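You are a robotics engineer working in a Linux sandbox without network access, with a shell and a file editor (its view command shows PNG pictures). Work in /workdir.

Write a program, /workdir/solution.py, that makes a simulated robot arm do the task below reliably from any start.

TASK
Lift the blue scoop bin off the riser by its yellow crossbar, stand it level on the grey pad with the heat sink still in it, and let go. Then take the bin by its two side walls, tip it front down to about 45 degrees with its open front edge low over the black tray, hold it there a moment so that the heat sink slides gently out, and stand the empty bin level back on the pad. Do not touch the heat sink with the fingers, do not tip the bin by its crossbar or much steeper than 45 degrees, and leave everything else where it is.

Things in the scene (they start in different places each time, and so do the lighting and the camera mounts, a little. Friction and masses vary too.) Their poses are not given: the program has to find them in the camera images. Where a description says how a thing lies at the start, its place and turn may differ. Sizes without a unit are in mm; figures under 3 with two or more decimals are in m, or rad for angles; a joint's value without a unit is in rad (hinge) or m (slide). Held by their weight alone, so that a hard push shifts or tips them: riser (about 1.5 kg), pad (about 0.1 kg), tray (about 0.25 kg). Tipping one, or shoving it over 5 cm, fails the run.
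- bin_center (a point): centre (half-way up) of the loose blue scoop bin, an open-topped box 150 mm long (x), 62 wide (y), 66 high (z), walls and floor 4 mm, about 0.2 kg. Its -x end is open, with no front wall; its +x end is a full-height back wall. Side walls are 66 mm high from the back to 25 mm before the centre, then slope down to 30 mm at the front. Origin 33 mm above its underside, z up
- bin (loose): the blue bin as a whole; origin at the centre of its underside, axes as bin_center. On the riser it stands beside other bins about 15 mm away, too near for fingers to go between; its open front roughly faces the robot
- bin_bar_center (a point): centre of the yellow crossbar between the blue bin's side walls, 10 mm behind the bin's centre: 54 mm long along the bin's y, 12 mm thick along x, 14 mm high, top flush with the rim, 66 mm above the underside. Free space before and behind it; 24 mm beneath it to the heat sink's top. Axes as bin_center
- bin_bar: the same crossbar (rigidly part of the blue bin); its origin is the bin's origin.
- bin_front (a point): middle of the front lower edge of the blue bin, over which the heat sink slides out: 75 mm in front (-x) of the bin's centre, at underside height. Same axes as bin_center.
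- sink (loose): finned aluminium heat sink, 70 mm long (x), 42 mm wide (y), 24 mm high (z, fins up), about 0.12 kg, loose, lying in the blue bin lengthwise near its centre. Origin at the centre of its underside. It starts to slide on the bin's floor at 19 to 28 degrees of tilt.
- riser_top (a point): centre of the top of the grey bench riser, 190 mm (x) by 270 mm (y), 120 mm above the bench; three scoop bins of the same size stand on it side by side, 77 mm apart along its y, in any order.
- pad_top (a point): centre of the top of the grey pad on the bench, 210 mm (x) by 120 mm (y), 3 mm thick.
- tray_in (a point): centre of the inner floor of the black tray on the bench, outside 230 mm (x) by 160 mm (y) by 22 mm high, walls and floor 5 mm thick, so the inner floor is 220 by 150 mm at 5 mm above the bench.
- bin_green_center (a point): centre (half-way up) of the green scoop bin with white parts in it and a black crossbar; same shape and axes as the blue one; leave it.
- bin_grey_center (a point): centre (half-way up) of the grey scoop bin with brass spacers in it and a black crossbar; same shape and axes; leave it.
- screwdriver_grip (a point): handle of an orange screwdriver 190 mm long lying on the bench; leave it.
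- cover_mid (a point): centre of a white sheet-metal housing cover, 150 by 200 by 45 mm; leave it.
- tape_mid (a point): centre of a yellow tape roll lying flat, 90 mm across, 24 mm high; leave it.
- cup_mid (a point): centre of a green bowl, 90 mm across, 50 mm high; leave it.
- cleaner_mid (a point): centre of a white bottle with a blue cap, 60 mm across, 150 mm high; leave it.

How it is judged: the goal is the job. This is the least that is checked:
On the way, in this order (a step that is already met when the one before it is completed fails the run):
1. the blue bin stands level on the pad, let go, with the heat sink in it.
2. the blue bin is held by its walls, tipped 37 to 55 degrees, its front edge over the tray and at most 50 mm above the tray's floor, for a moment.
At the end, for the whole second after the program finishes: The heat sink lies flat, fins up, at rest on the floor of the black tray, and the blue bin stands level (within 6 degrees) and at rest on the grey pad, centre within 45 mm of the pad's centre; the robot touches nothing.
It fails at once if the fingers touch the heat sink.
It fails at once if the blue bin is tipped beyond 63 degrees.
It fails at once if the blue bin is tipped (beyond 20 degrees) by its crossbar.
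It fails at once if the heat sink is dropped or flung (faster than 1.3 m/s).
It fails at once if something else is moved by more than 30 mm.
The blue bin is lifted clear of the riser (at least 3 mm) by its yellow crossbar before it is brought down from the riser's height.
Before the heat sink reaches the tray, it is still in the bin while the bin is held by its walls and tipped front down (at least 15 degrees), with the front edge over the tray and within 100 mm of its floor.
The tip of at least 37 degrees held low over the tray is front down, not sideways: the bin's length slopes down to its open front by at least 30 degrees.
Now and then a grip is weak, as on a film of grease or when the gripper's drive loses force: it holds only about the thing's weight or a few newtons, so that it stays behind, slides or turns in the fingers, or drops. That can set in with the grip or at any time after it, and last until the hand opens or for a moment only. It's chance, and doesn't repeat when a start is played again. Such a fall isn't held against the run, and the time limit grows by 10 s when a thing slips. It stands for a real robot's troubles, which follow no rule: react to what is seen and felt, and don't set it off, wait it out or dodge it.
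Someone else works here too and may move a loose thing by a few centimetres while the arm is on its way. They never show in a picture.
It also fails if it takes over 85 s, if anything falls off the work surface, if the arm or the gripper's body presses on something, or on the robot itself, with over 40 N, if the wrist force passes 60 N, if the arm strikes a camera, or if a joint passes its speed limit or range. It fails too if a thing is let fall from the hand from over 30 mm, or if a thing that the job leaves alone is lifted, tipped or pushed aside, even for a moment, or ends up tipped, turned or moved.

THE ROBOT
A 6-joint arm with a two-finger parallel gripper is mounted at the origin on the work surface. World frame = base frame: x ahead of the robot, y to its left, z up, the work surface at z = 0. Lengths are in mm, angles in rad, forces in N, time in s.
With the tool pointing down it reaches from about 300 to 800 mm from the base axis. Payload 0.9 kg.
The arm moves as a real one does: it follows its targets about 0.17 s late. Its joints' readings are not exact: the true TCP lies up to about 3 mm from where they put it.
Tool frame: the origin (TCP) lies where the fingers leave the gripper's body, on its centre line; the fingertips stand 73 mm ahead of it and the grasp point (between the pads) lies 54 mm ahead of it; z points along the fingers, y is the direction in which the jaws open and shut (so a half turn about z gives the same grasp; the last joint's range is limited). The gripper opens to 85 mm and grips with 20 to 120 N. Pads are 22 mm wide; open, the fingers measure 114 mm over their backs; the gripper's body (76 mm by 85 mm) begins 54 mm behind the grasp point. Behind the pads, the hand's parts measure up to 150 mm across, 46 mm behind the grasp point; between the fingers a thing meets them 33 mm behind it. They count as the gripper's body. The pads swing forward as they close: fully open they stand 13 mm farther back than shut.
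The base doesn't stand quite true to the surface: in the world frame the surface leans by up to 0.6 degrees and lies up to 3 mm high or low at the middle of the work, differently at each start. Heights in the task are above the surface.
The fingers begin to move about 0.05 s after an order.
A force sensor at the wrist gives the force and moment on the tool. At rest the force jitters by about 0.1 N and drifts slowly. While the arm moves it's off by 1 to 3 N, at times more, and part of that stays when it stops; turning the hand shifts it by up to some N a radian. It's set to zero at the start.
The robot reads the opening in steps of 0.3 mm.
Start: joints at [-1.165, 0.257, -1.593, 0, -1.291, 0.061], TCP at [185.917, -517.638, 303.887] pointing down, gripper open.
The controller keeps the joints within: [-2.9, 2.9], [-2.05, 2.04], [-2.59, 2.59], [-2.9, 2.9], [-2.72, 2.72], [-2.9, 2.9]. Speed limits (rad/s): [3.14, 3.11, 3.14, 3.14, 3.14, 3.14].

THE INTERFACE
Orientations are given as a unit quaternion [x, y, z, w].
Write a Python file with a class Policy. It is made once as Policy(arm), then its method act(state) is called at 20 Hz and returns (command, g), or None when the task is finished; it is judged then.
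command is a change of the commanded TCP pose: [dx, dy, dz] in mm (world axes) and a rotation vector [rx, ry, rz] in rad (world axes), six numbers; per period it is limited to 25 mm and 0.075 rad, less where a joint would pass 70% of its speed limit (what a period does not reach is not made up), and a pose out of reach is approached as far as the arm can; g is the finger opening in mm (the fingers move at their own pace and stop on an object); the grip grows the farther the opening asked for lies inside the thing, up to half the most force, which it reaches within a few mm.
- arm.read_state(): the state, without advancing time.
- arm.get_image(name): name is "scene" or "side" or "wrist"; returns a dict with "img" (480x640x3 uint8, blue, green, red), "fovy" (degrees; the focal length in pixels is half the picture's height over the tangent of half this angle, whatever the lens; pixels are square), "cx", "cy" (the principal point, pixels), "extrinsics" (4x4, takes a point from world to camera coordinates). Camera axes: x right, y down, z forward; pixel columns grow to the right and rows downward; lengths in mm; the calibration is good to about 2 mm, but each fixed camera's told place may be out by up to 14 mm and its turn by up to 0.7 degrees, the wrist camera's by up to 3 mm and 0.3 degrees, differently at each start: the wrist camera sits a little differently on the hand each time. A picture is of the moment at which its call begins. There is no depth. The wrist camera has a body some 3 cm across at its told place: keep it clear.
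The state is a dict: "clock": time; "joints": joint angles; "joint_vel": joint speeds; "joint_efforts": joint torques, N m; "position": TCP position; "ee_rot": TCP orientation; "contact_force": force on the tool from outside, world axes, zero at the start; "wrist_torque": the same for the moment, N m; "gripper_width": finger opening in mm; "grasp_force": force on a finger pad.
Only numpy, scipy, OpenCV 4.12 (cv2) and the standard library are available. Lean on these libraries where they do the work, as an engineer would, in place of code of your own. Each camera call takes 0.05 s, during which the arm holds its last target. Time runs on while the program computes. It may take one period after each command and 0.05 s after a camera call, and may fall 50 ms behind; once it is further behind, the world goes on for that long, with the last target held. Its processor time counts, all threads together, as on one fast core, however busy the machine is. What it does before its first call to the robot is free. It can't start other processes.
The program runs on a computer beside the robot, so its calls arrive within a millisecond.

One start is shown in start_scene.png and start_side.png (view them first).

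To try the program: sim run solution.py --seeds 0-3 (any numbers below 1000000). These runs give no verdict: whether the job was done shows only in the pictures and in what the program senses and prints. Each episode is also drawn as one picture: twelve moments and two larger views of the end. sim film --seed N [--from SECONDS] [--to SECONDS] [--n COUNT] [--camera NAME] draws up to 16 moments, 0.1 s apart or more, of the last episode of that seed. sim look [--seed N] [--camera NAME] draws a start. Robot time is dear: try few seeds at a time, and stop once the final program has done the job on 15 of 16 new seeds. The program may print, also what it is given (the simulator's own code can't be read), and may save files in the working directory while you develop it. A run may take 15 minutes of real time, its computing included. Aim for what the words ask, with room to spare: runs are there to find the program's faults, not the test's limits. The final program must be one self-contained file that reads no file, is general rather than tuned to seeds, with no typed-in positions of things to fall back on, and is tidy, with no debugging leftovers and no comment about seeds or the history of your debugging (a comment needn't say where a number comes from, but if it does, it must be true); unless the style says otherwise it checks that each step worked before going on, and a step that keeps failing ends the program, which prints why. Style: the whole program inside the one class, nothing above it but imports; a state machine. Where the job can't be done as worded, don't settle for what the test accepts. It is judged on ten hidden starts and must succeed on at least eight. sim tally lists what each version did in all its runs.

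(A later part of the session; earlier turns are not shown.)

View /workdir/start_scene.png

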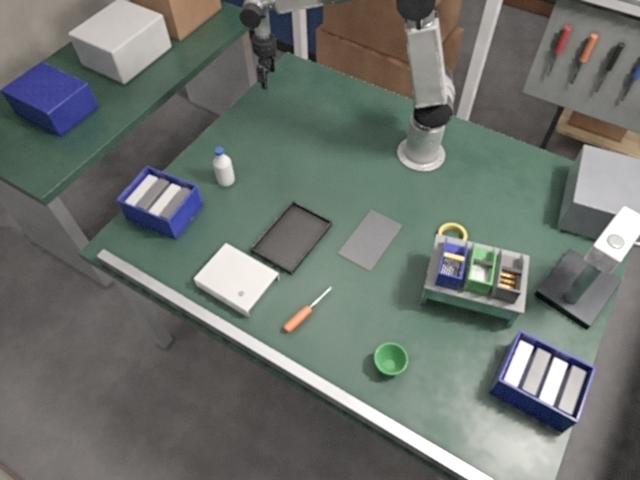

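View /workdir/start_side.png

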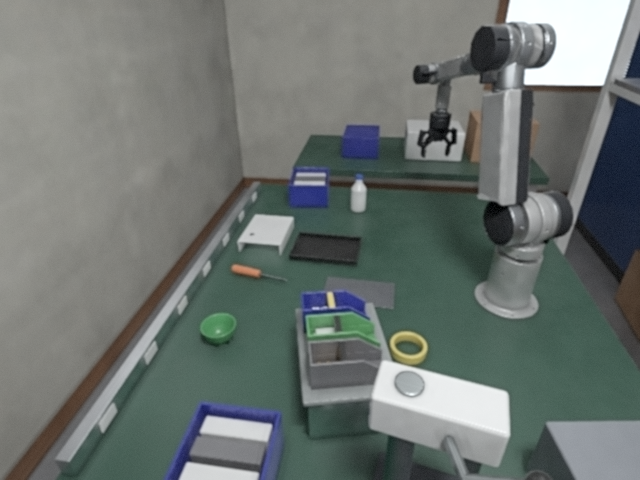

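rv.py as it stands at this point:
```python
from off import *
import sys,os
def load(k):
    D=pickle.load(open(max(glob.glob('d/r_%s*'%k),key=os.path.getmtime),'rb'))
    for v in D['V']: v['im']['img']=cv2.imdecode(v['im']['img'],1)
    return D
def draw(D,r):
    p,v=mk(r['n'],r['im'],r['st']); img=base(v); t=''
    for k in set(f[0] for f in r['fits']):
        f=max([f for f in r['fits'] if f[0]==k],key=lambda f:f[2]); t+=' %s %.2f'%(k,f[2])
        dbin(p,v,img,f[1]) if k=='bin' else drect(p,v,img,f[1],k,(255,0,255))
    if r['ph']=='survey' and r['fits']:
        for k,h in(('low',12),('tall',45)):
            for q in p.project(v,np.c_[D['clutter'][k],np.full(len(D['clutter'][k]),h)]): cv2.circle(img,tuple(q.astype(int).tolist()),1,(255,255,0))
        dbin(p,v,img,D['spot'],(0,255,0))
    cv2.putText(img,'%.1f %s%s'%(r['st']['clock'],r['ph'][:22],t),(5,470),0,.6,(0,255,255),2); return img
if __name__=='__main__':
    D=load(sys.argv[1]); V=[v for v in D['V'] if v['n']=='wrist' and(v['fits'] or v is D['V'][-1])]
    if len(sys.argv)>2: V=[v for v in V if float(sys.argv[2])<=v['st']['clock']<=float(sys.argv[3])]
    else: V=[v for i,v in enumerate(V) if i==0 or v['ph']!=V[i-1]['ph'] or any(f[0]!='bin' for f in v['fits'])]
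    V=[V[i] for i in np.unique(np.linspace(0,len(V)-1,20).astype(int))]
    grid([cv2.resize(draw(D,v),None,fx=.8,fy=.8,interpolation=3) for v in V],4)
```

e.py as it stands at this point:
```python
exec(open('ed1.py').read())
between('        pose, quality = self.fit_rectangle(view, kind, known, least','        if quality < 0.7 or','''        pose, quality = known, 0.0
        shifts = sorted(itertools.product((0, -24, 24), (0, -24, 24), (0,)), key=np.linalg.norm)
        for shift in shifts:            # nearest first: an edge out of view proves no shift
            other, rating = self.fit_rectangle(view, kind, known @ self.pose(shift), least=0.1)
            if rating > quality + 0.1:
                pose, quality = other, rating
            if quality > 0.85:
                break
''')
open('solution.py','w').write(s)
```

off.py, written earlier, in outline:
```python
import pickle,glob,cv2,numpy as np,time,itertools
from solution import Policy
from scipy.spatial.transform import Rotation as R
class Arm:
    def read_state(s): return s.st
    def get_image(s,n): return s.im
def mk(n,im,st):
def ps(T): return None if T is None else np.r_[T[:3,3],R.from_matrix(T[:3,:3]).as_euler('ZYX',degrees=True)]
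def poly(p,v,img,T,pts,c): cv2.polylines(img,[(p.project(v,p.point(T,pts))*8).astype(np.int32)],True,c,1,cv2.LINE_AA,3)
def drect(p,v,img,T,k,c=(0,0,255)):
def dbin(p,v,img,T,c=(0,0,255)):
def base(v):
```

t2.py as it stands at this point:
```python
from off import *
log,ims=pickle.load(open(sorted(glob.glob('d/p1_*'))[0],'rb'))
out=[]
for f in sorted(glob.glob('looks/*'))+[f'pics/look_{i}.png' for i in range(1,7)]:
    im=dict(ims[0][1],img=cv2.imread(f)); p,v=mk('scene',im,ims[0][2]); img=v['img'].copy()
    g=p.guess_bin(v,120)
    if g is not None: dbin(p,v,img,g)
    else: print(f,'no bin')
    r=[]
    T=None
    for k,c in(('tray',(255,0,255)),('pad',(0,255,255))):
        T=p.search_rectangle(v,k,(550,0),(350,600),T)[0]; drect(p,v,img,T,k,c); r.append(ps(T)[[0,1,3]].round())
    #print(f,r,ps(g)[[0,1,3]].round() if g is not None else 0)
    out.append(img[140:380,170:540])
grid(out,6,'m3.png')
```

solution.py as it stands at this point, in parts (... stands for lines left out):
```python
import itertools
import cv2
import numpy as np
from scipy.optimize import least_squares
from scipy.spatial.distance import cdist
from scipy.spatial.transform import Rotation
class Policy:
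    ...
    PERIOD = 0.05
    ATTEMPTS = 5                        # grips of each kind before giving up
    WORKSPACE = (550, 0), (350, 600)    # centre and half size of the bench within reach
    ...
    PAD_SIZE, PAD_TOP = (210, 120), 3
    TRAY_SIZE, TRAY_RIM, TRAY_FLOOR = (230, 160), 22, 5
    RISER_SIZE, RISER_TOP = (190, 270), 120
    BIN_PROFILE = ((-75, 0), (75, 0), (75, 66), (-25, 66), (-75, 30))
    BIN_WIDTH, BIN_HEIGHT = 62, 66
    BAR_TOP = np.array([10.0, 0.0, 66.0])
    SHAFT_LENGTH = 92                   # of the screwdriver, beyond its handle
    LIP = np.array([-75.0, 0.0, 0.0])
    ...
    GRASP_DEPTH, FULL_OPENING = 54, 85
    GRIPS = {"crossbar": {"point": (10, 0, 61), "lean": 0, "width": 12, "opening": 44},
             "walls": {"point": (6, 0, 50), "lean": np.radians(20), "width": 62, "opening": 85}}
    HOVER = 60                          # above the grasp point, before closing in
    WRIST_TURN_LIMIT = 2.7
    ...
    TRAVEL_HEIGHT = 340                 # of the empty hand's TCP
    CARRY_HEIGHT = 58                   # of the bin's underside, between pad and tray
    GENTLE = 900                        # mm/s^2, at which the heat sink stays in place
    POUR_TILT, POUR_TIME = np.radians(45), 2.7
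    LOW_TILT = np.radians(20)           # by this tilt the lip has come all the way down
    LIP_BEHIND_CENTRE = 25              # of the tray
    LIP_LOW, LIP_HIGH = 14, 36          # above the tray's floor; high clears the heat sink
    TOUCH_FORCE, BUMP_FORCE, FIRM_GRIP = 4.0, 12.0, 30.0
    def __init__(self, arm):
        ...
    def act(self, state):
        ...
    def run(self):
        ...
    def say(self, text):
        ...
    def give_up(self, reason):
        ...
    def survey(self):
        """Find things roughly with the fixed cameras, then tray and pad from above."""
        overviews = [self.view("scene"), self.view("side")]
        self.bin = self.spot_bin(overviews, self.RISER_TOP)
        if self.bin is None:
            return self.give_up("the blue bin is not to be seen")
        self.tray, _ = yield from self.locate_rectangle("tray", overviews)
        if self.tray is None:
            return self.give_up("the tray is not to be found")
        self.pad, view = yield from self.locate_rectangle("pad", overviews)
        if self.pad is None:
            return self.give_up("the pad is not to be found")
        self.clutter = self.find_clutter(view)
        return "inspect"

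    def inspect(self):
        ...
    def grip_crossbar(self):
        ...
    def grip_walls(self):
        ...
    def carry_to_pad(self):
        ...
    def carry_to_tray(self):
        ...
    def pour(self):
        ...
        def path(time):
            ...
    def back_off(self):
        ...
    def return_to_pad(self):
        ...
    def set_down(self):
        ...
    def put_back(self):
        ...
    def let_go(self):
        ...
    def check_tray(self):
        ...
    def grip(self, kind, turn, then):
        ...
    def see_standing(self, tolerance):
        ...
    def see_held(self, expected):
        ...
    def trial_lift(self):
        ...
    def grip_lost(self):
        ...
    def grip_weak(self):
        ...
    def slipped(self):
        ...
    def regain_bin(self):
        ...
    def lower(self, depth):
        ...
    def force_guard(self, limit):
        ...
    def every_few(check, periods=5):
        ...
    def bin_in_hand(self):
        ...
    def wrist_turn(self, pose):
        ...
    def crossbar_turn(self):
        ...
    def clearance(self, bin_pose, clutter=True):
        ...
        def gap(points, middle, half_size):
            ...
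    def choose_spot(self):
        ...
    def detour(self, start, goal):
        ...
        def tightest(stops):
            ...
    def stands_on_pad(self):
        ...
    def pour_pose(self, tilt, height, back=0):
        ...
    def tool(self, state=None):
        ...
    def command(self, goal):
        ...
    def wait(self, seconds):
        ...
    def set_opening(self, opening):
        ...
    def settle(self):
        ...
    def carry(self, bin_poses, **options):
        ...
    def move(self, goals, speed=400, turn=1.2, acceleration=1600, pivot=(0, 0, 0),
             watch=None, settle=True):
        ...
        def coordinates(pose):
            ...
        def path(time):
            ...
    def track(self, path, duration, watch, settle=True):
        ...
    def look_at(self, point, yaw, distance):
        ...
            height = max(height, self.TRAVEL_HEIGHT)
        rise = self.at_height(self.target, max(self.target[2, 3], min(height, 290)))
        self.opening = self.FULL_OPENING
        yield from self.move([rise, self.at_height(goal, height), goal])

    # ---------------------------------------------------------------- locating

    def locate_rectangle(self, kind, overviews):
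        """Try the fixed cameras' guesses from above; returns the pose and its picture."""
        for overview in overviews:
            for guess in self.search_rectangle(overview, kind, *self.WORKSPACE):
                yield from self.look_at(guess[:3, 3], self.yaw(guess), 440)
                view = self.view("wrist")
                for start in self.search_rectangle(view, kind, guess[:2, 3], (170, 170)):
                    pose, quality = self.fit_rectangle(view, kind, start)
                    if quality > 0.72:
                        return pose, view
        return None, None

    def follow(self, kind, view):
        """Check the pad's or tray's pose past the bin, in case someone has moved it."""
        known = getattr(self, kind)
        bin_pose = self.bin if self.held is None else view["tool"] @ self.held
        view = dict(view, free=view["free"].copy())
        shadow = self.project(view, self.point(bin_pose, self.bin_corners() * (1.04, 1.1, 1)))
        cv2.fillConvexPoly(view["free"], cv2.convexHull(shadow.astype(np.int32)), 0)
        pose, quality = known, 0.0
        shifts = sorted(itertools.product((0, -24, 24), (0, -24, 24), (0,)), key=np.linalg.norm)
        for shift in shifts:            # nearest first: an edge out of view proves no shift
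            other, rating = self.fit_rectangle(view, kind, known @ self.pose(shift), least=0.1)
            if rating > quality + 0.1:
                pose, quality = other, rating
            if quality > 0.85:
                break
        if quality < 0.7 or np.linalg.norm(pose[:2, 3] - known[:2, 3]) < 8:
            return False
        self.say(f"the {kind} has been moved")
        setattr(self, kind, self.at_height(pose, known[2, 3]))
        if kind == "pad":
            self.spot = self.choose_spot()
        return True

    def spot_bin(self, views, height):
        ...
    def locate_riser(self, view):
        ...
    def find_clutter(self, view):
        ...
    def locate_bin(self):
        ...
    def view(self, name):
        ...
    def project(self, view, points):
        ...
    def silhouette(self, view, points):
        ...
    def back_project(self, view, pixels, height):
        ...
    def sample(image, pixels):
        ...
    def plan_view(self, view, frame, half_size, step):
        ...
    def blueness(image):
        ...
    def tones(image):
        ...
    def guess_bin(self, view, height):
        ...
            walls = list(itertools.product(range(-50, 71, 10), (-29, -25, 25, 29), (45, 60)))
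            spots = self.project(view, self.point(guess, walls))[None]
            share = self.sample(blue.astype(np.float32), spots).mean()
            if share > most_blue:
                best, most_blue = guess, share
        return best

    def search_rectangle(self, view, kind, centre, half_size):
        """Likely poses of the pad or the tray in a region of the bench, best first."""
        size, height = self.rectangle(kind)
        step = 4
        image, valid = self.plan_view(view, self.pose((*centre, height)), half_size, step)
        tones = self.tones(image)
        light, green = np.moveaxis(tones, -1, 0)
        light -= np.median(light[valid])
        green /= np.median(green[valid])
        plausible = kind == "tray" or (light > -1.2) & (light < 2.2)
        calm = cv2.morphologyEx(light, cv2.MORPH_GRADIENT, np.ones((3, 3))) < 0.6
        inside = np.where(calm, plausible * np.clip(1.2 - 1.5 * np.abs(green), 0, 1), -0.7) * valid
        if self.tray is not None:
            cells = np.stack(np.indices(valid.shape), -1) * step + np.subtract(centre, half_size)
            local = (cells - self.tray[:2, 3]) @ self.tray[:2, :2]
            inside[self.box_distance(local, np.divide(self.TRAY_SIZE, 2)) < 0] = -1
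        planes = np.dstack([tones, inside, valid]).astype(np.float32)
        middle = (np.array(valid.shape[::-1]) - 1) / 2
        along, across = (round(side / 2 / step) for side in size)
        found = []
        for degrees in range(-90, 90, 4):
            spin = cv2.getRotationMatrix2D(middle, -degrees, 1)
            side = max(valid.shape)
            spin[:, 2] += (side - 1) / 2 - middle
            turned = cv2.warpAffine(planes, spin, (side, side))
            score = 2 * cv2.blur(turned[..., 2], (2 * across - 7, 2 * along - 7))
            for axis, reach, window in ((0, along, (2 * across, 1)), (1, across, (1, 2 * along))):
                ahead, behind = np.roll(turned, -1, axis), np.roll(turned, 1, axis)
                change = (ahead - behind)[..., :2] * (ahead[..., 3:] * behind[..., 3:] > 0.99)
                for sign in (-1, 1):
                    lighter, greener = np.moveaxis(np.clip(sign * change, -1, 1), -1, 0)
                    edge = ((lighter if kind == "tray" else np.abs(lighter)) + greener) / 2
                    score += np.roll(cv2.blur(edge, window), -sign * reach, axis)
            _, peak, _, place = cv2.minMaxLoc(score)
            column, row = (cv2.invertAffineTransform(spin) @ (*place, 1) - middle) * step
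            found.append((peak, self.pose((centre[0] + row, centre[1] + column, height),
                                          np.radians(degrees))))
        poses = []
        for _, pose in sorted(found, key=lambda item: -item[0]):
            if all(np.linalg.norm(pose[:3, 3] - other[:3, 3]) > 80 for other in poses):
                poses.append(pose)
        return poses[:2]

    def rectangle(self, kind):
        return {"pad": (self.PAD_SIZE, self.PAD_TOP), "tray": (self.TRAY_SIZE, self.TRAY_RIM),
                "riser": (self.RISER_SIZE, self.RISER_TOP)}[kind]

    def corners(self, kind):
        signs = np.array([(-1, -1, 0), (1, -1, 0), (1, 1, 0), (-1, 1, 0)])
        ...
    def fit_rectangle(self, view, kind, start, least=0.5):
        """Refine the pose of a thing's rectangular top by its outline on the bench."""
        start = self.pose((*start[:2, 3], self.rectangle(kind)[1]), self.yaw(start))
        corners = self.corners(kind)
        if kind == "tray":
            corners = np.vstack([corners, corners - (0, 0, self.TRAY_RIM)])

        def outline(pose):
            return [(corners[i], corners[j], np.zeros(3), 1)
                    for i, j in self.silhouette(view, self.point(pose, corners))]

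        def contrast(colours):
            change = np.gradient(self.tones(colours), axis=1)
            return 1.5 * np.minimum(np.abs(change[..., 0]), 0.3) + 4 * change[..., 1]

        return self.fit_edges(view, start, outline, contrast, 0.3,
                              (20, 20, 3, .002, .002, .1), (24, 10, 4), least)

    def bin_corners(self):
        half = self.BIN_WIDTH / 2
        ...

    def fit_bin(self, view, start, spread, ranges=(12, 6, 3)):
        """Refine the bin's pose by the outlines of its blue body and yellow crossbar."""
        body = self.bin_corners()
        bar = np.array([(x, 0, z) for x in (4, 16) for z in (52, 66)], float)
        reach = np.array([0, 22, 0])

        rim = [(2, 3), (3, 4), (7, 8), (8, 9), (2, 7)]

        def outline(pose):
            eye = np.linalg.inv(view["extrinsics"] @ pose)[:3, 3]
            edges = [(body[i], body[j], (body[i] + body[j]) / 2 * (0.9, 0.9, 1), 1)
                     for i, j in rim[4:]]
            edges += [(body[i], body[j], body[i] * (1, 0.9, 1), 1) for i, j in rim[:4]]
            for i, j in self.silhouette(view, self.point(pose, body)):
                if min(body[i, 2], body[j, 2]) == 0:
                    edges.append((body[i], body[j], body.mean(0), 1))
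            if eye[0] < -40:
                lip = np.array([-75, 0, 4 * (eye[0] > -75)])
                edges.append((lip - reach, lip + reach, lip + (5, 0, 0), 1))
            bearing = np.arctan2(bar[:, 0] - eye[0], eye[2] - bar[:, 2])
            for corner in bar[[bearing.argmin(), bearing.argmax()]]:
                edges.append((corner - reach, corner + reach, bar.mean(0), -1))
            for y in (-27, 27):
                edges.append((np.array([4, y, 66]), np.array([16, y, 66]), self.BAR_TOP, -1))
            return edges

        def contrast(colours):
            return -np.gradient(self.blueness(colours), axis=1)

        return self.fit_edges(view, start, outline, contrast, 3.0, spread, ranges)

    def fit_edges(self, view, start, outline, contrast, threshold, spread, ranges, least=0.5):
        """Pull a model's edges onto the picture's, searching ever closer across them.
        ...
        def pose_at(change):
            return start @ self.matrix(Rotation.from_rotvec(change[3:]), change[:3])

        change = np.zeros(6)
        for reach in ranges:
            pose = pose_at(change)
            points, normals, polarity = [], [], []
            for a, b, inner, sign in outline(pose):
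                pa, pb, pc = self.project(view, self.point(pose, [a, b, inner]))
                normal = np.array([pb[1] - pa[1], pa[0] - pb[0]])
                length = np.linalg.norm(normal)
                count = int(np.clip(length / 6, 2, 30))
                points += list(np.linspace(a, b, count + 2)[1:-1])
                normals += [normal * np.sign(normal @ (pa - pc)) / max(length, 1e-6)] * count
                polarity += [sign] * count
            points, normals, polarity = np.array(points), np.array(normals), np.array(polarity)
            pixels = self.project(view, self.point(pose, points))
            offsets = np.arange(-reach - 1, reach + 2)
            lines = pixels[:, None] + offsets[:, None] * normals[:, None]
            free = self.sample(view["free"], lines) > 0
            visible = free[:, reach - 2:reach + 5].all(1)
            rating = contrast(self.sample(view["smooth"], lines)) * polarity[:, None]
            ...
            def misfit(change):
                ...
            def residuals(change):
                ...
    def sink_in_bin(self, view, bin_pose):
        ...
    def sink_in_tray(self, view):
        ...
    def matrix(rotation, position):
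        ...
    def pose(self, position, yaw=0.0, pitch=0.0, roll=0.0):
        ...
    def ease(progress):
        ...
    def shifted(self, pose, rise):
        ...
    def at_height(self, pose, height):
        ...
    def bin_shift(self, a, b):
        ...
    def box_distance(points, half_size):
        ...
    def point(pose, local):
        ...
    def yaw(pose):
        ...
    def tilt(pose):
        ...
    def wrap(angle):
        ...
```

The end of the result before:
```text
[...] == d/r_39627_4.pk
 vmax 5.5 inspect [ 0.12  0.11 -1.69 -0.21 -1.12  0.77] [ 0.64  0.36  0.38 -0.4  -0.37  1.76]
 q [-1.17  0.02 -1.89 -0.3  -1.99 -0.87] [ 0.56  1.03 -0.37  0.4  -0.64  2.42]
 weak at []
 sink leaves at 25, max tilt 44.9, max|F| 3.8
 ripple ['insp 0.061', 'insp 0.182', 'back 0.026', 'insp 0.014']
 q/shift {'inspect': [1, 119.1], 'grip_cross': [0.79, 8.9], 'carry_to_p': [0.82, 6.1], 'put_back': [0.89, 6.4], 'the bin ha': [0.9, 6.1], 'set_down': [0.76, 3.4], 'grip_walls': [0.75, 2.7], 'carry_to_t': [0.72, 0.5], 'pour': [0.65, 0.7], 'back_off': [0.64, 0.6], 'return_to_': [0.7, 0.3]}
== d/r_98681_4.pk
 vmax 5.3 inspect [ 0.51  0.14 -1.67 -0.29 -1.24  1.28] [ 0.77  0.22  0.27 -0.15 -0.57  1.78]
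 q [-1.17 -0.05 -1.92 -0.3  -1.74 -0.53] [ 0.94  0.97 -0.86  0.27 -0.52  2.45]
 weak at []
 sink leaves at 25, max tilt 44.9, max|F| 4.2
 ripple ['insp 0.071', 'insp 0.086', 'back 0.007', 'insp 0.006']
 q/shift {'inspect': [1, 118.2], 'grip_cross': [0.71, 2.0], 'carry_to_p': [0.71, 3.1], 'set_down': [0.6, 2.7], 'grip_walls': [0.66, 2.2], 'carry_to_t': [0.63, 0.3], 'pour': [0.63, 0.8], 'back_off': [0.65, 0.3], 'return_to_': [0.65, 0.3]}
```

```bash
cd /workdir; sim film --seed 101 --camera wrist --from 2 --to 5 --n 4; f=$(sim look --seed 101 | awk '{print $2}'); mv $f looks/101.png; python3 rv.py 23635 6.5 15;  python3 -c "
import cv2,numpy as np,glob,os
a=cv2.imread('looks/101.png');b=cv2.imread(glob.glob('pics/part_*_101.png')[0]);b=cv2.resize(b,None,fx=480/b.shape[0],fy=480/b.shape[0]);cv2.imwrite('m2.png',np.hstack([a,b]))"
```

View /workdir/m2.png

View /workdir/m.png

```text
picture: /workdir/pics/part_4_101.png
```

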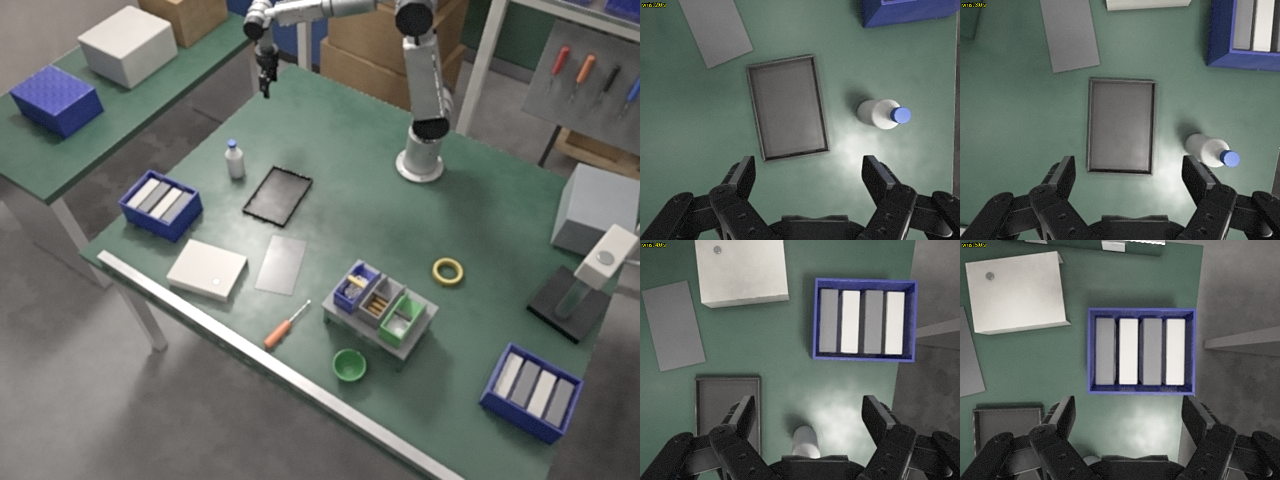

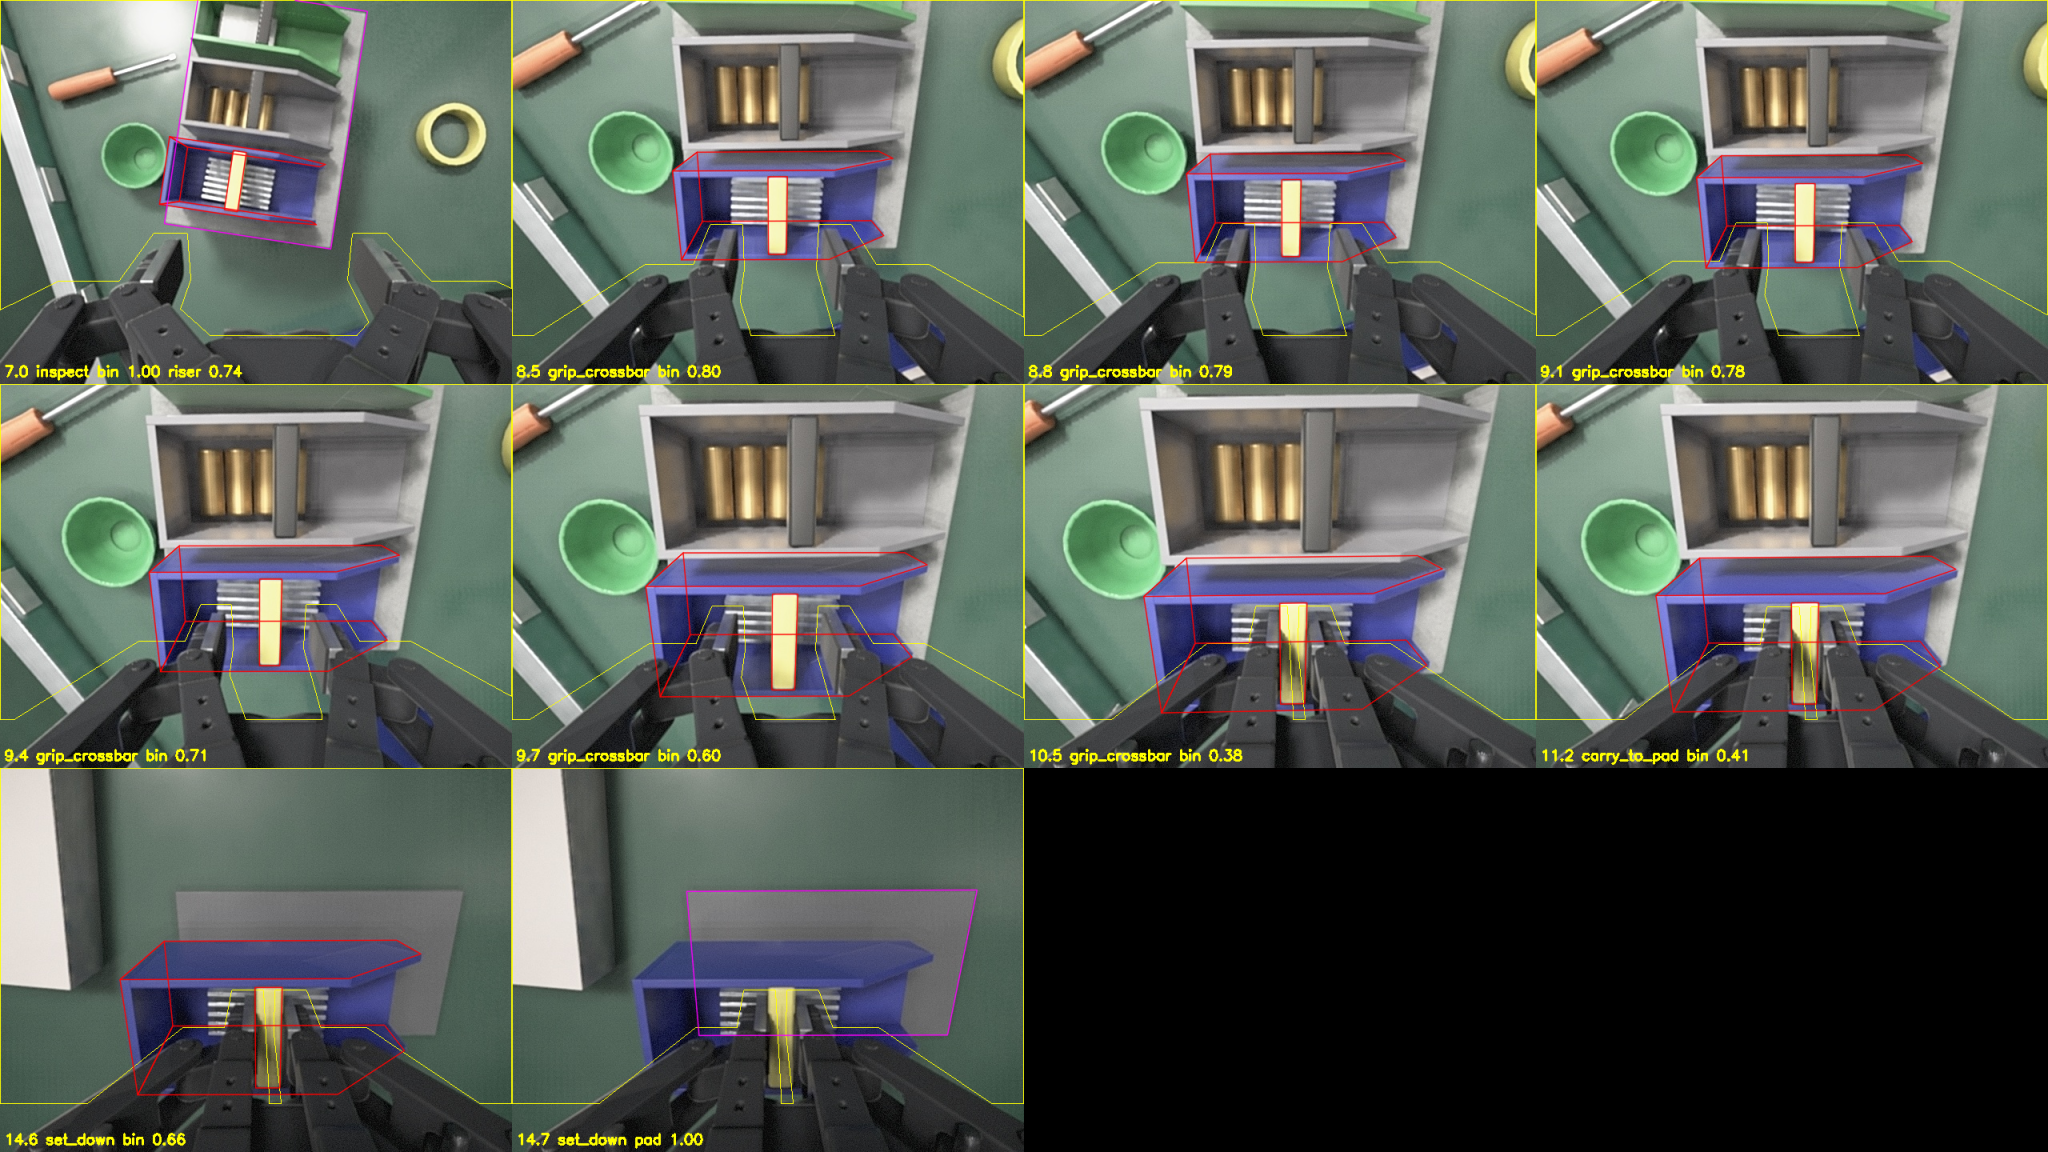

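```bash
cd /workdir; cat > e.py <<'E'
exec(open('ed1.py').read())
between('    def locate_rectangle(','    def follow','''    def locate_rectangle(self, kind, overviews):
        """Try the best guesses from above; returns the pose and its picture."""
        for guess in self.search_rectangle(overviews, kind, *self.WORKSPACE):
            yield from self.look_at(guess[:3, 3], self.yaw(guess), 440)
            view = self.view("wrist")
            for start in self.search_rectangle([view], kind, guess[:2, 3], (170, 170)):
                pose, quality = self.fit_rectangle(view, kind, start)
                half_size = np.divide(self.rectangle(kind)[0], 2) - 16
                image, valid = self.plan_view(view, pose, half_size, 4)
                if quality > 0.72 and (self.plainness(image) * valid).mean() > 0.5:
                    return pose, view
        return None, None

''')
rep('self.tray, _ = yield','self.tray, view = yield')
rep('self.locate_rectangle("pad", overviews)','self.locate_rectangle("pad", overviews + [view])')
between('    def search_rectangle(','    def rectangle(','''    def plainness(self, image):
        """1 where a plan view is even and grey, 0 where coloured, negative where busy."""
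        light = self.tones(image)[..., 0]
        calm = cv2.morphologyEx(light, cv2.MORPH_GRADIENT, np.ones((3, 3))) < 0.8
        colour = np.ptp(image, axis=-1) / (image.mean(-1) + 8)
        return np.where(calm, np.clip(1.6 - 10 * colour, 0, 1), -0.7)

    def search_rectangle(self, views, kind, centre, half_size):
        """Likely poses of the pad or the tray in a region of the bench, best first."""
        found = [hit for view in views for hit in self.scan(view, kind, centre, half_size)]
        poses = []
        for _, pose in sorted(found, key=lambda hit: -hit[0]):
            if all(np.linalg.norm(pose[:3, 3] - other[:3, 3]) > 80 for other in poses):
                poses.append(pose)
        return poses[:3]

    def scan(self, view, kind, centre, half_size):
        """For each heading, the best score and pose of a plain rectangle with clear edges."""
        size, height = self.rectangle(kind)
        step = 4
        image, valid = self.plan_view(view, self.pose((*centre, height)), half_size, step)
        tones = self.tones(image)
        tones[..., 1] /= max(np.median(tones[..., 1][valid]), 0.5)
        inside = self.plainness(image) * valid
        if self.tray is not None:
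            cells = np.stack(np.indices(valid.shape), -1) * step + np.subtract(centre, half_size)
            local = (cells - self.tray[:2, 3]) @ self.tray[:2, :2]
            inside[self.box_distance(local, np.divide(self.TRAY_SIZE, 2)) < 0] = -1
        planes = np.dstack([tones, inside, valid]).astype(np.float32)
        middle = (np.array(valid.shape[::-1]) - 1) / 2
        along, across = (round(side / 2 / step) for side in size)
        canvas = max(valid.shape)
        for degrees in range(-90, 90, 4):
            spin = cv2.getRotationMatrix2D(middle, -degrees, 1)
            spin[:, 2] += (canvas - 1) / 2 - middle
            turned = cv2.warpAffine(planes, spin, (canvas, canvas))
            sides = []
            for axis, reach, window in ((0, along, (2 * across, 1)), (1, across, (1, 2 * along))):
                ahead, behind = np.roll(turned, -1, axis), np.roll(turned, 1, axis)
                change = (ahead - behind)[..., :2] * (ahead[..., 3:] * behind[..., 3:] > 0.99)
                for sign in (-1, 1):
                    lighter, greener = np.moveaxis(np.clip(sign * change, -1, 1), -1, 0)
                    edge = ((lighter if kind == "tray" else np.abs(lighter)) + greener) / 2
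                    sides.append(np.roll(cv2.blur(edge, window), -sign * reach, axis))
            score = (2 * cv2.blur(turned[..., 2], (2 * across - 7, 2 * along - 7))
                     + 0.5 * np.sum(sides, 0) + 2 * np.min(sides, 0))
            _, peak, _, place = cv2.minMaxLoc(score)
            column, row = (cv2.invertAffineTransform(spin) @ (*place, 1) - middle) * step
            yield peak, self.pose((centre[0] + row, centre[1] + column, height), np.radians(degrees))

''')
between('        rim = [(2, 3)','            for i, j in self.silhouette(view, self.point(pose, body))','''
        def outline(pose):
            eye = np.linalg.inv(view["extrinsics"] @ pose)[:3, 3]
            edges = [(body[2], body[7], body[2] * (0.9, 0, 1), int(eye[0] < 80))]
            for i in (2, 3, 7, 8):
                crease = eye[1] * np.sign(body[i, 1]) > 36
                edges.append((body[i], body[i + 1], body[i] * (1, 0.9, 1), int(not crease)))
''')
rep("if eye[0] < -40:","if eye[0] < 30:")
rep('''        def contrast(colours):
            return -np.gradient(self.blueness(colours), axis=1)
''','''        def contrast(colours, polarity):
            bluer = np.gradient(self.blueness(colours), axis=1)
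            lighter = np.gradient(colours.mean(-1), axis=1)
            return np.where(polarity == 0, np.hypot(bluer, lighter) * 1.5, -polarity * bluer)
''')
rep('''        def contrast(colours):
            change''','''        def contrast(colours, _):
            change''')
rep('contrast(self.sample(view["smooth"], lines)) * polarity[:, None]','contrast(self.sample(view["smooth"], lines), polarity[:, None])')
rep('''        """Refine the bin's pose by the outlines of its blue body and yellow crossbar."""''','''        """Refine the bin's pose by the edges of its blue body and yellow crossbar.

        Going outward, blueness falls at polarity 1 and rises at -1; at 0, a crease
        between two blue faces, any change will do.
        """''')
open('solution.py','w').write(s)
E
python3 e.py; for s in $(seq 46 81); do f=$(sim look --seed $s | awk '{print $2}'); mv $f looks/$s.png; done
cat > t2.py <<'E'
from off import *
log,ims=pickle.load(open(sorted(glob.glob('d/p1_*'))[0],'rb'))
out=[]
for f in sorted(glob.glob('looks/*'))+[f'pics/look_{i}.png' for i in range(2,7)]:
    im=dict(ims[0][1],img=cv2.imread(f)); p,v=mk('scene',im,ims[0][2]); img=v['img'].copy()
    g=p.guess_bin(v,120)
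    if g is not None: dbin(p,v,img,g)
    else: print(f,'no bin')
    for k,c in(('tray',(255,0,255)),('pad',(0,255,255))):
        G=p.search_rectangle([v],k,*p.WORKSPACE); T=G[0]; drect(p,v,img,T,k,c); p.tray=T
    cv2.putText(img,f[-7:-4],(175,370),0,.6,(255,255,255),2)
    out.append(cv2.resize(img[140:380,170:540],None,fx=.68,fy=.68,interpolation=3))
grid(out,8,'m3.png')
E
python3 t2.py
cat > t3.py <<'E'
from rv import *
for f in sorted(glob.glob('d/r_*')):
    D=load(f[4:]); print(f); qq={}
    for r in D['V']:
        if not r['fits']: continue
        p,v=mk(r['n'],r['im'],r['st'])
        if r['ph']=='survey':
            k,T=r['fits'][-1][:2]; im,va=p.plan_view(v,T,np.divide(p.rectangle(k)[0],2)-16,4); print('  plain',k,(p.plainness(im)*va).mean().round(2)); continue
        F=[x for x in r['fits'] if x[0]=='bin']
        if not F: continue
        b=max(F,key=lambda x:x[2])
        T,q=p.fit_bin(v,b[1]@p.pose((2,-2,2)),(6,6,6,.08,.08,.08))
        a=qq.setdefault(r['ph'][:10],[1,0]); a[0]=min(a[0],round(float(q),2)); a[1]=max(a[1],round(float(p.bin_shift(T,b[1])),1))
        if r['ph'] in('inspect','back_off'):
            image,valid=p.plan_view(v,b[1]@p.pose((0,0,26)),(70,14),1.0); light=np.log(image[...,1]+20)
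            rp=np.sort(np.abs(light-cv2.blur(light,(7,1)))[:,3:-3].mean(1)*valid.all(1))[::-1]
            bl=np.sort(np.abs(p.blueness(image)/(image.mean(-1)+30)).mean(1)+9*~valid.all(1)); print('  ',r['ph'],'%.3f blue %.2f'%(rp[25],bl[25]))
    print(qq)
E
python3 t3.py
```

View /workdir/m3.png

```text
d/r_23635_4.pk
  plain tray 1.0
  plain pad 1.0
   inspect 0.142 blue 0.01
   inspect 0.229 blue 0.01
   back_off 0.023 blue 0.36
   inspect 0.012 blue 0.32
{'inspect': [1, 1.8], 'grip_cross': [0.69, 2.0], 'carry_to_p': [0.76, 1.2], 'set_down': [0.84, 0.5], 'grip_walls': [0.78, 0.5], 'carry_to_t': [0.84, 0.3], 'pour': [0.75, 0.9], 'back_off': [0.84, 0.8], 'return_to_': [0.83, 0.9]}
d/r_39627_4.pk
  plain tray 0.98
  plain pad 1.0
   inspect 0.061 blue 0.02
   inspect 0.182 blue 0.02
   back_off 0.026 blue 0.28
   inspect 0.014 blue 0.29
{'inspect': [1, 1.6], 'grip_cross': [0.78, 4.5], 'carry_to_p': [0.83, 1.4], 'put_back': [0.88, 0.4], 'the bin ha': [0.85, 1.0], 'set_down': [0.82, 0.6], 'grip_walls': [0.82, 0.6], 'carry_to_t': [0.81, 0.4], 'pour': [0.81, 0.5], 'back_off': [0.82, 0.2], 'return_to_': [0.83, 0.2]}
d/r_98681_4.pk
  plain tray 0.82
  plain pad 1.0
   inspect 0.071 blue 0.02
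   inspect 0.086 blue 0.02
   back_off 0.007 blue 0.25
   inspect 0.006 blue 0.32
{'inspect': [0.99, 1.0], 'grip_cross': [0.69, 1.3], 'carry_to_p': [0.66, 0.8], 'set_down': [0.78, 0.5], 'grip_walls': [0.76, 0.8], 'carry_to_t': [0.8, 0.6], 'pour': [0.76, 0.9], 'back_off': [0.77, 0.8], 'return_to_': [0.83, 0.3]}
```

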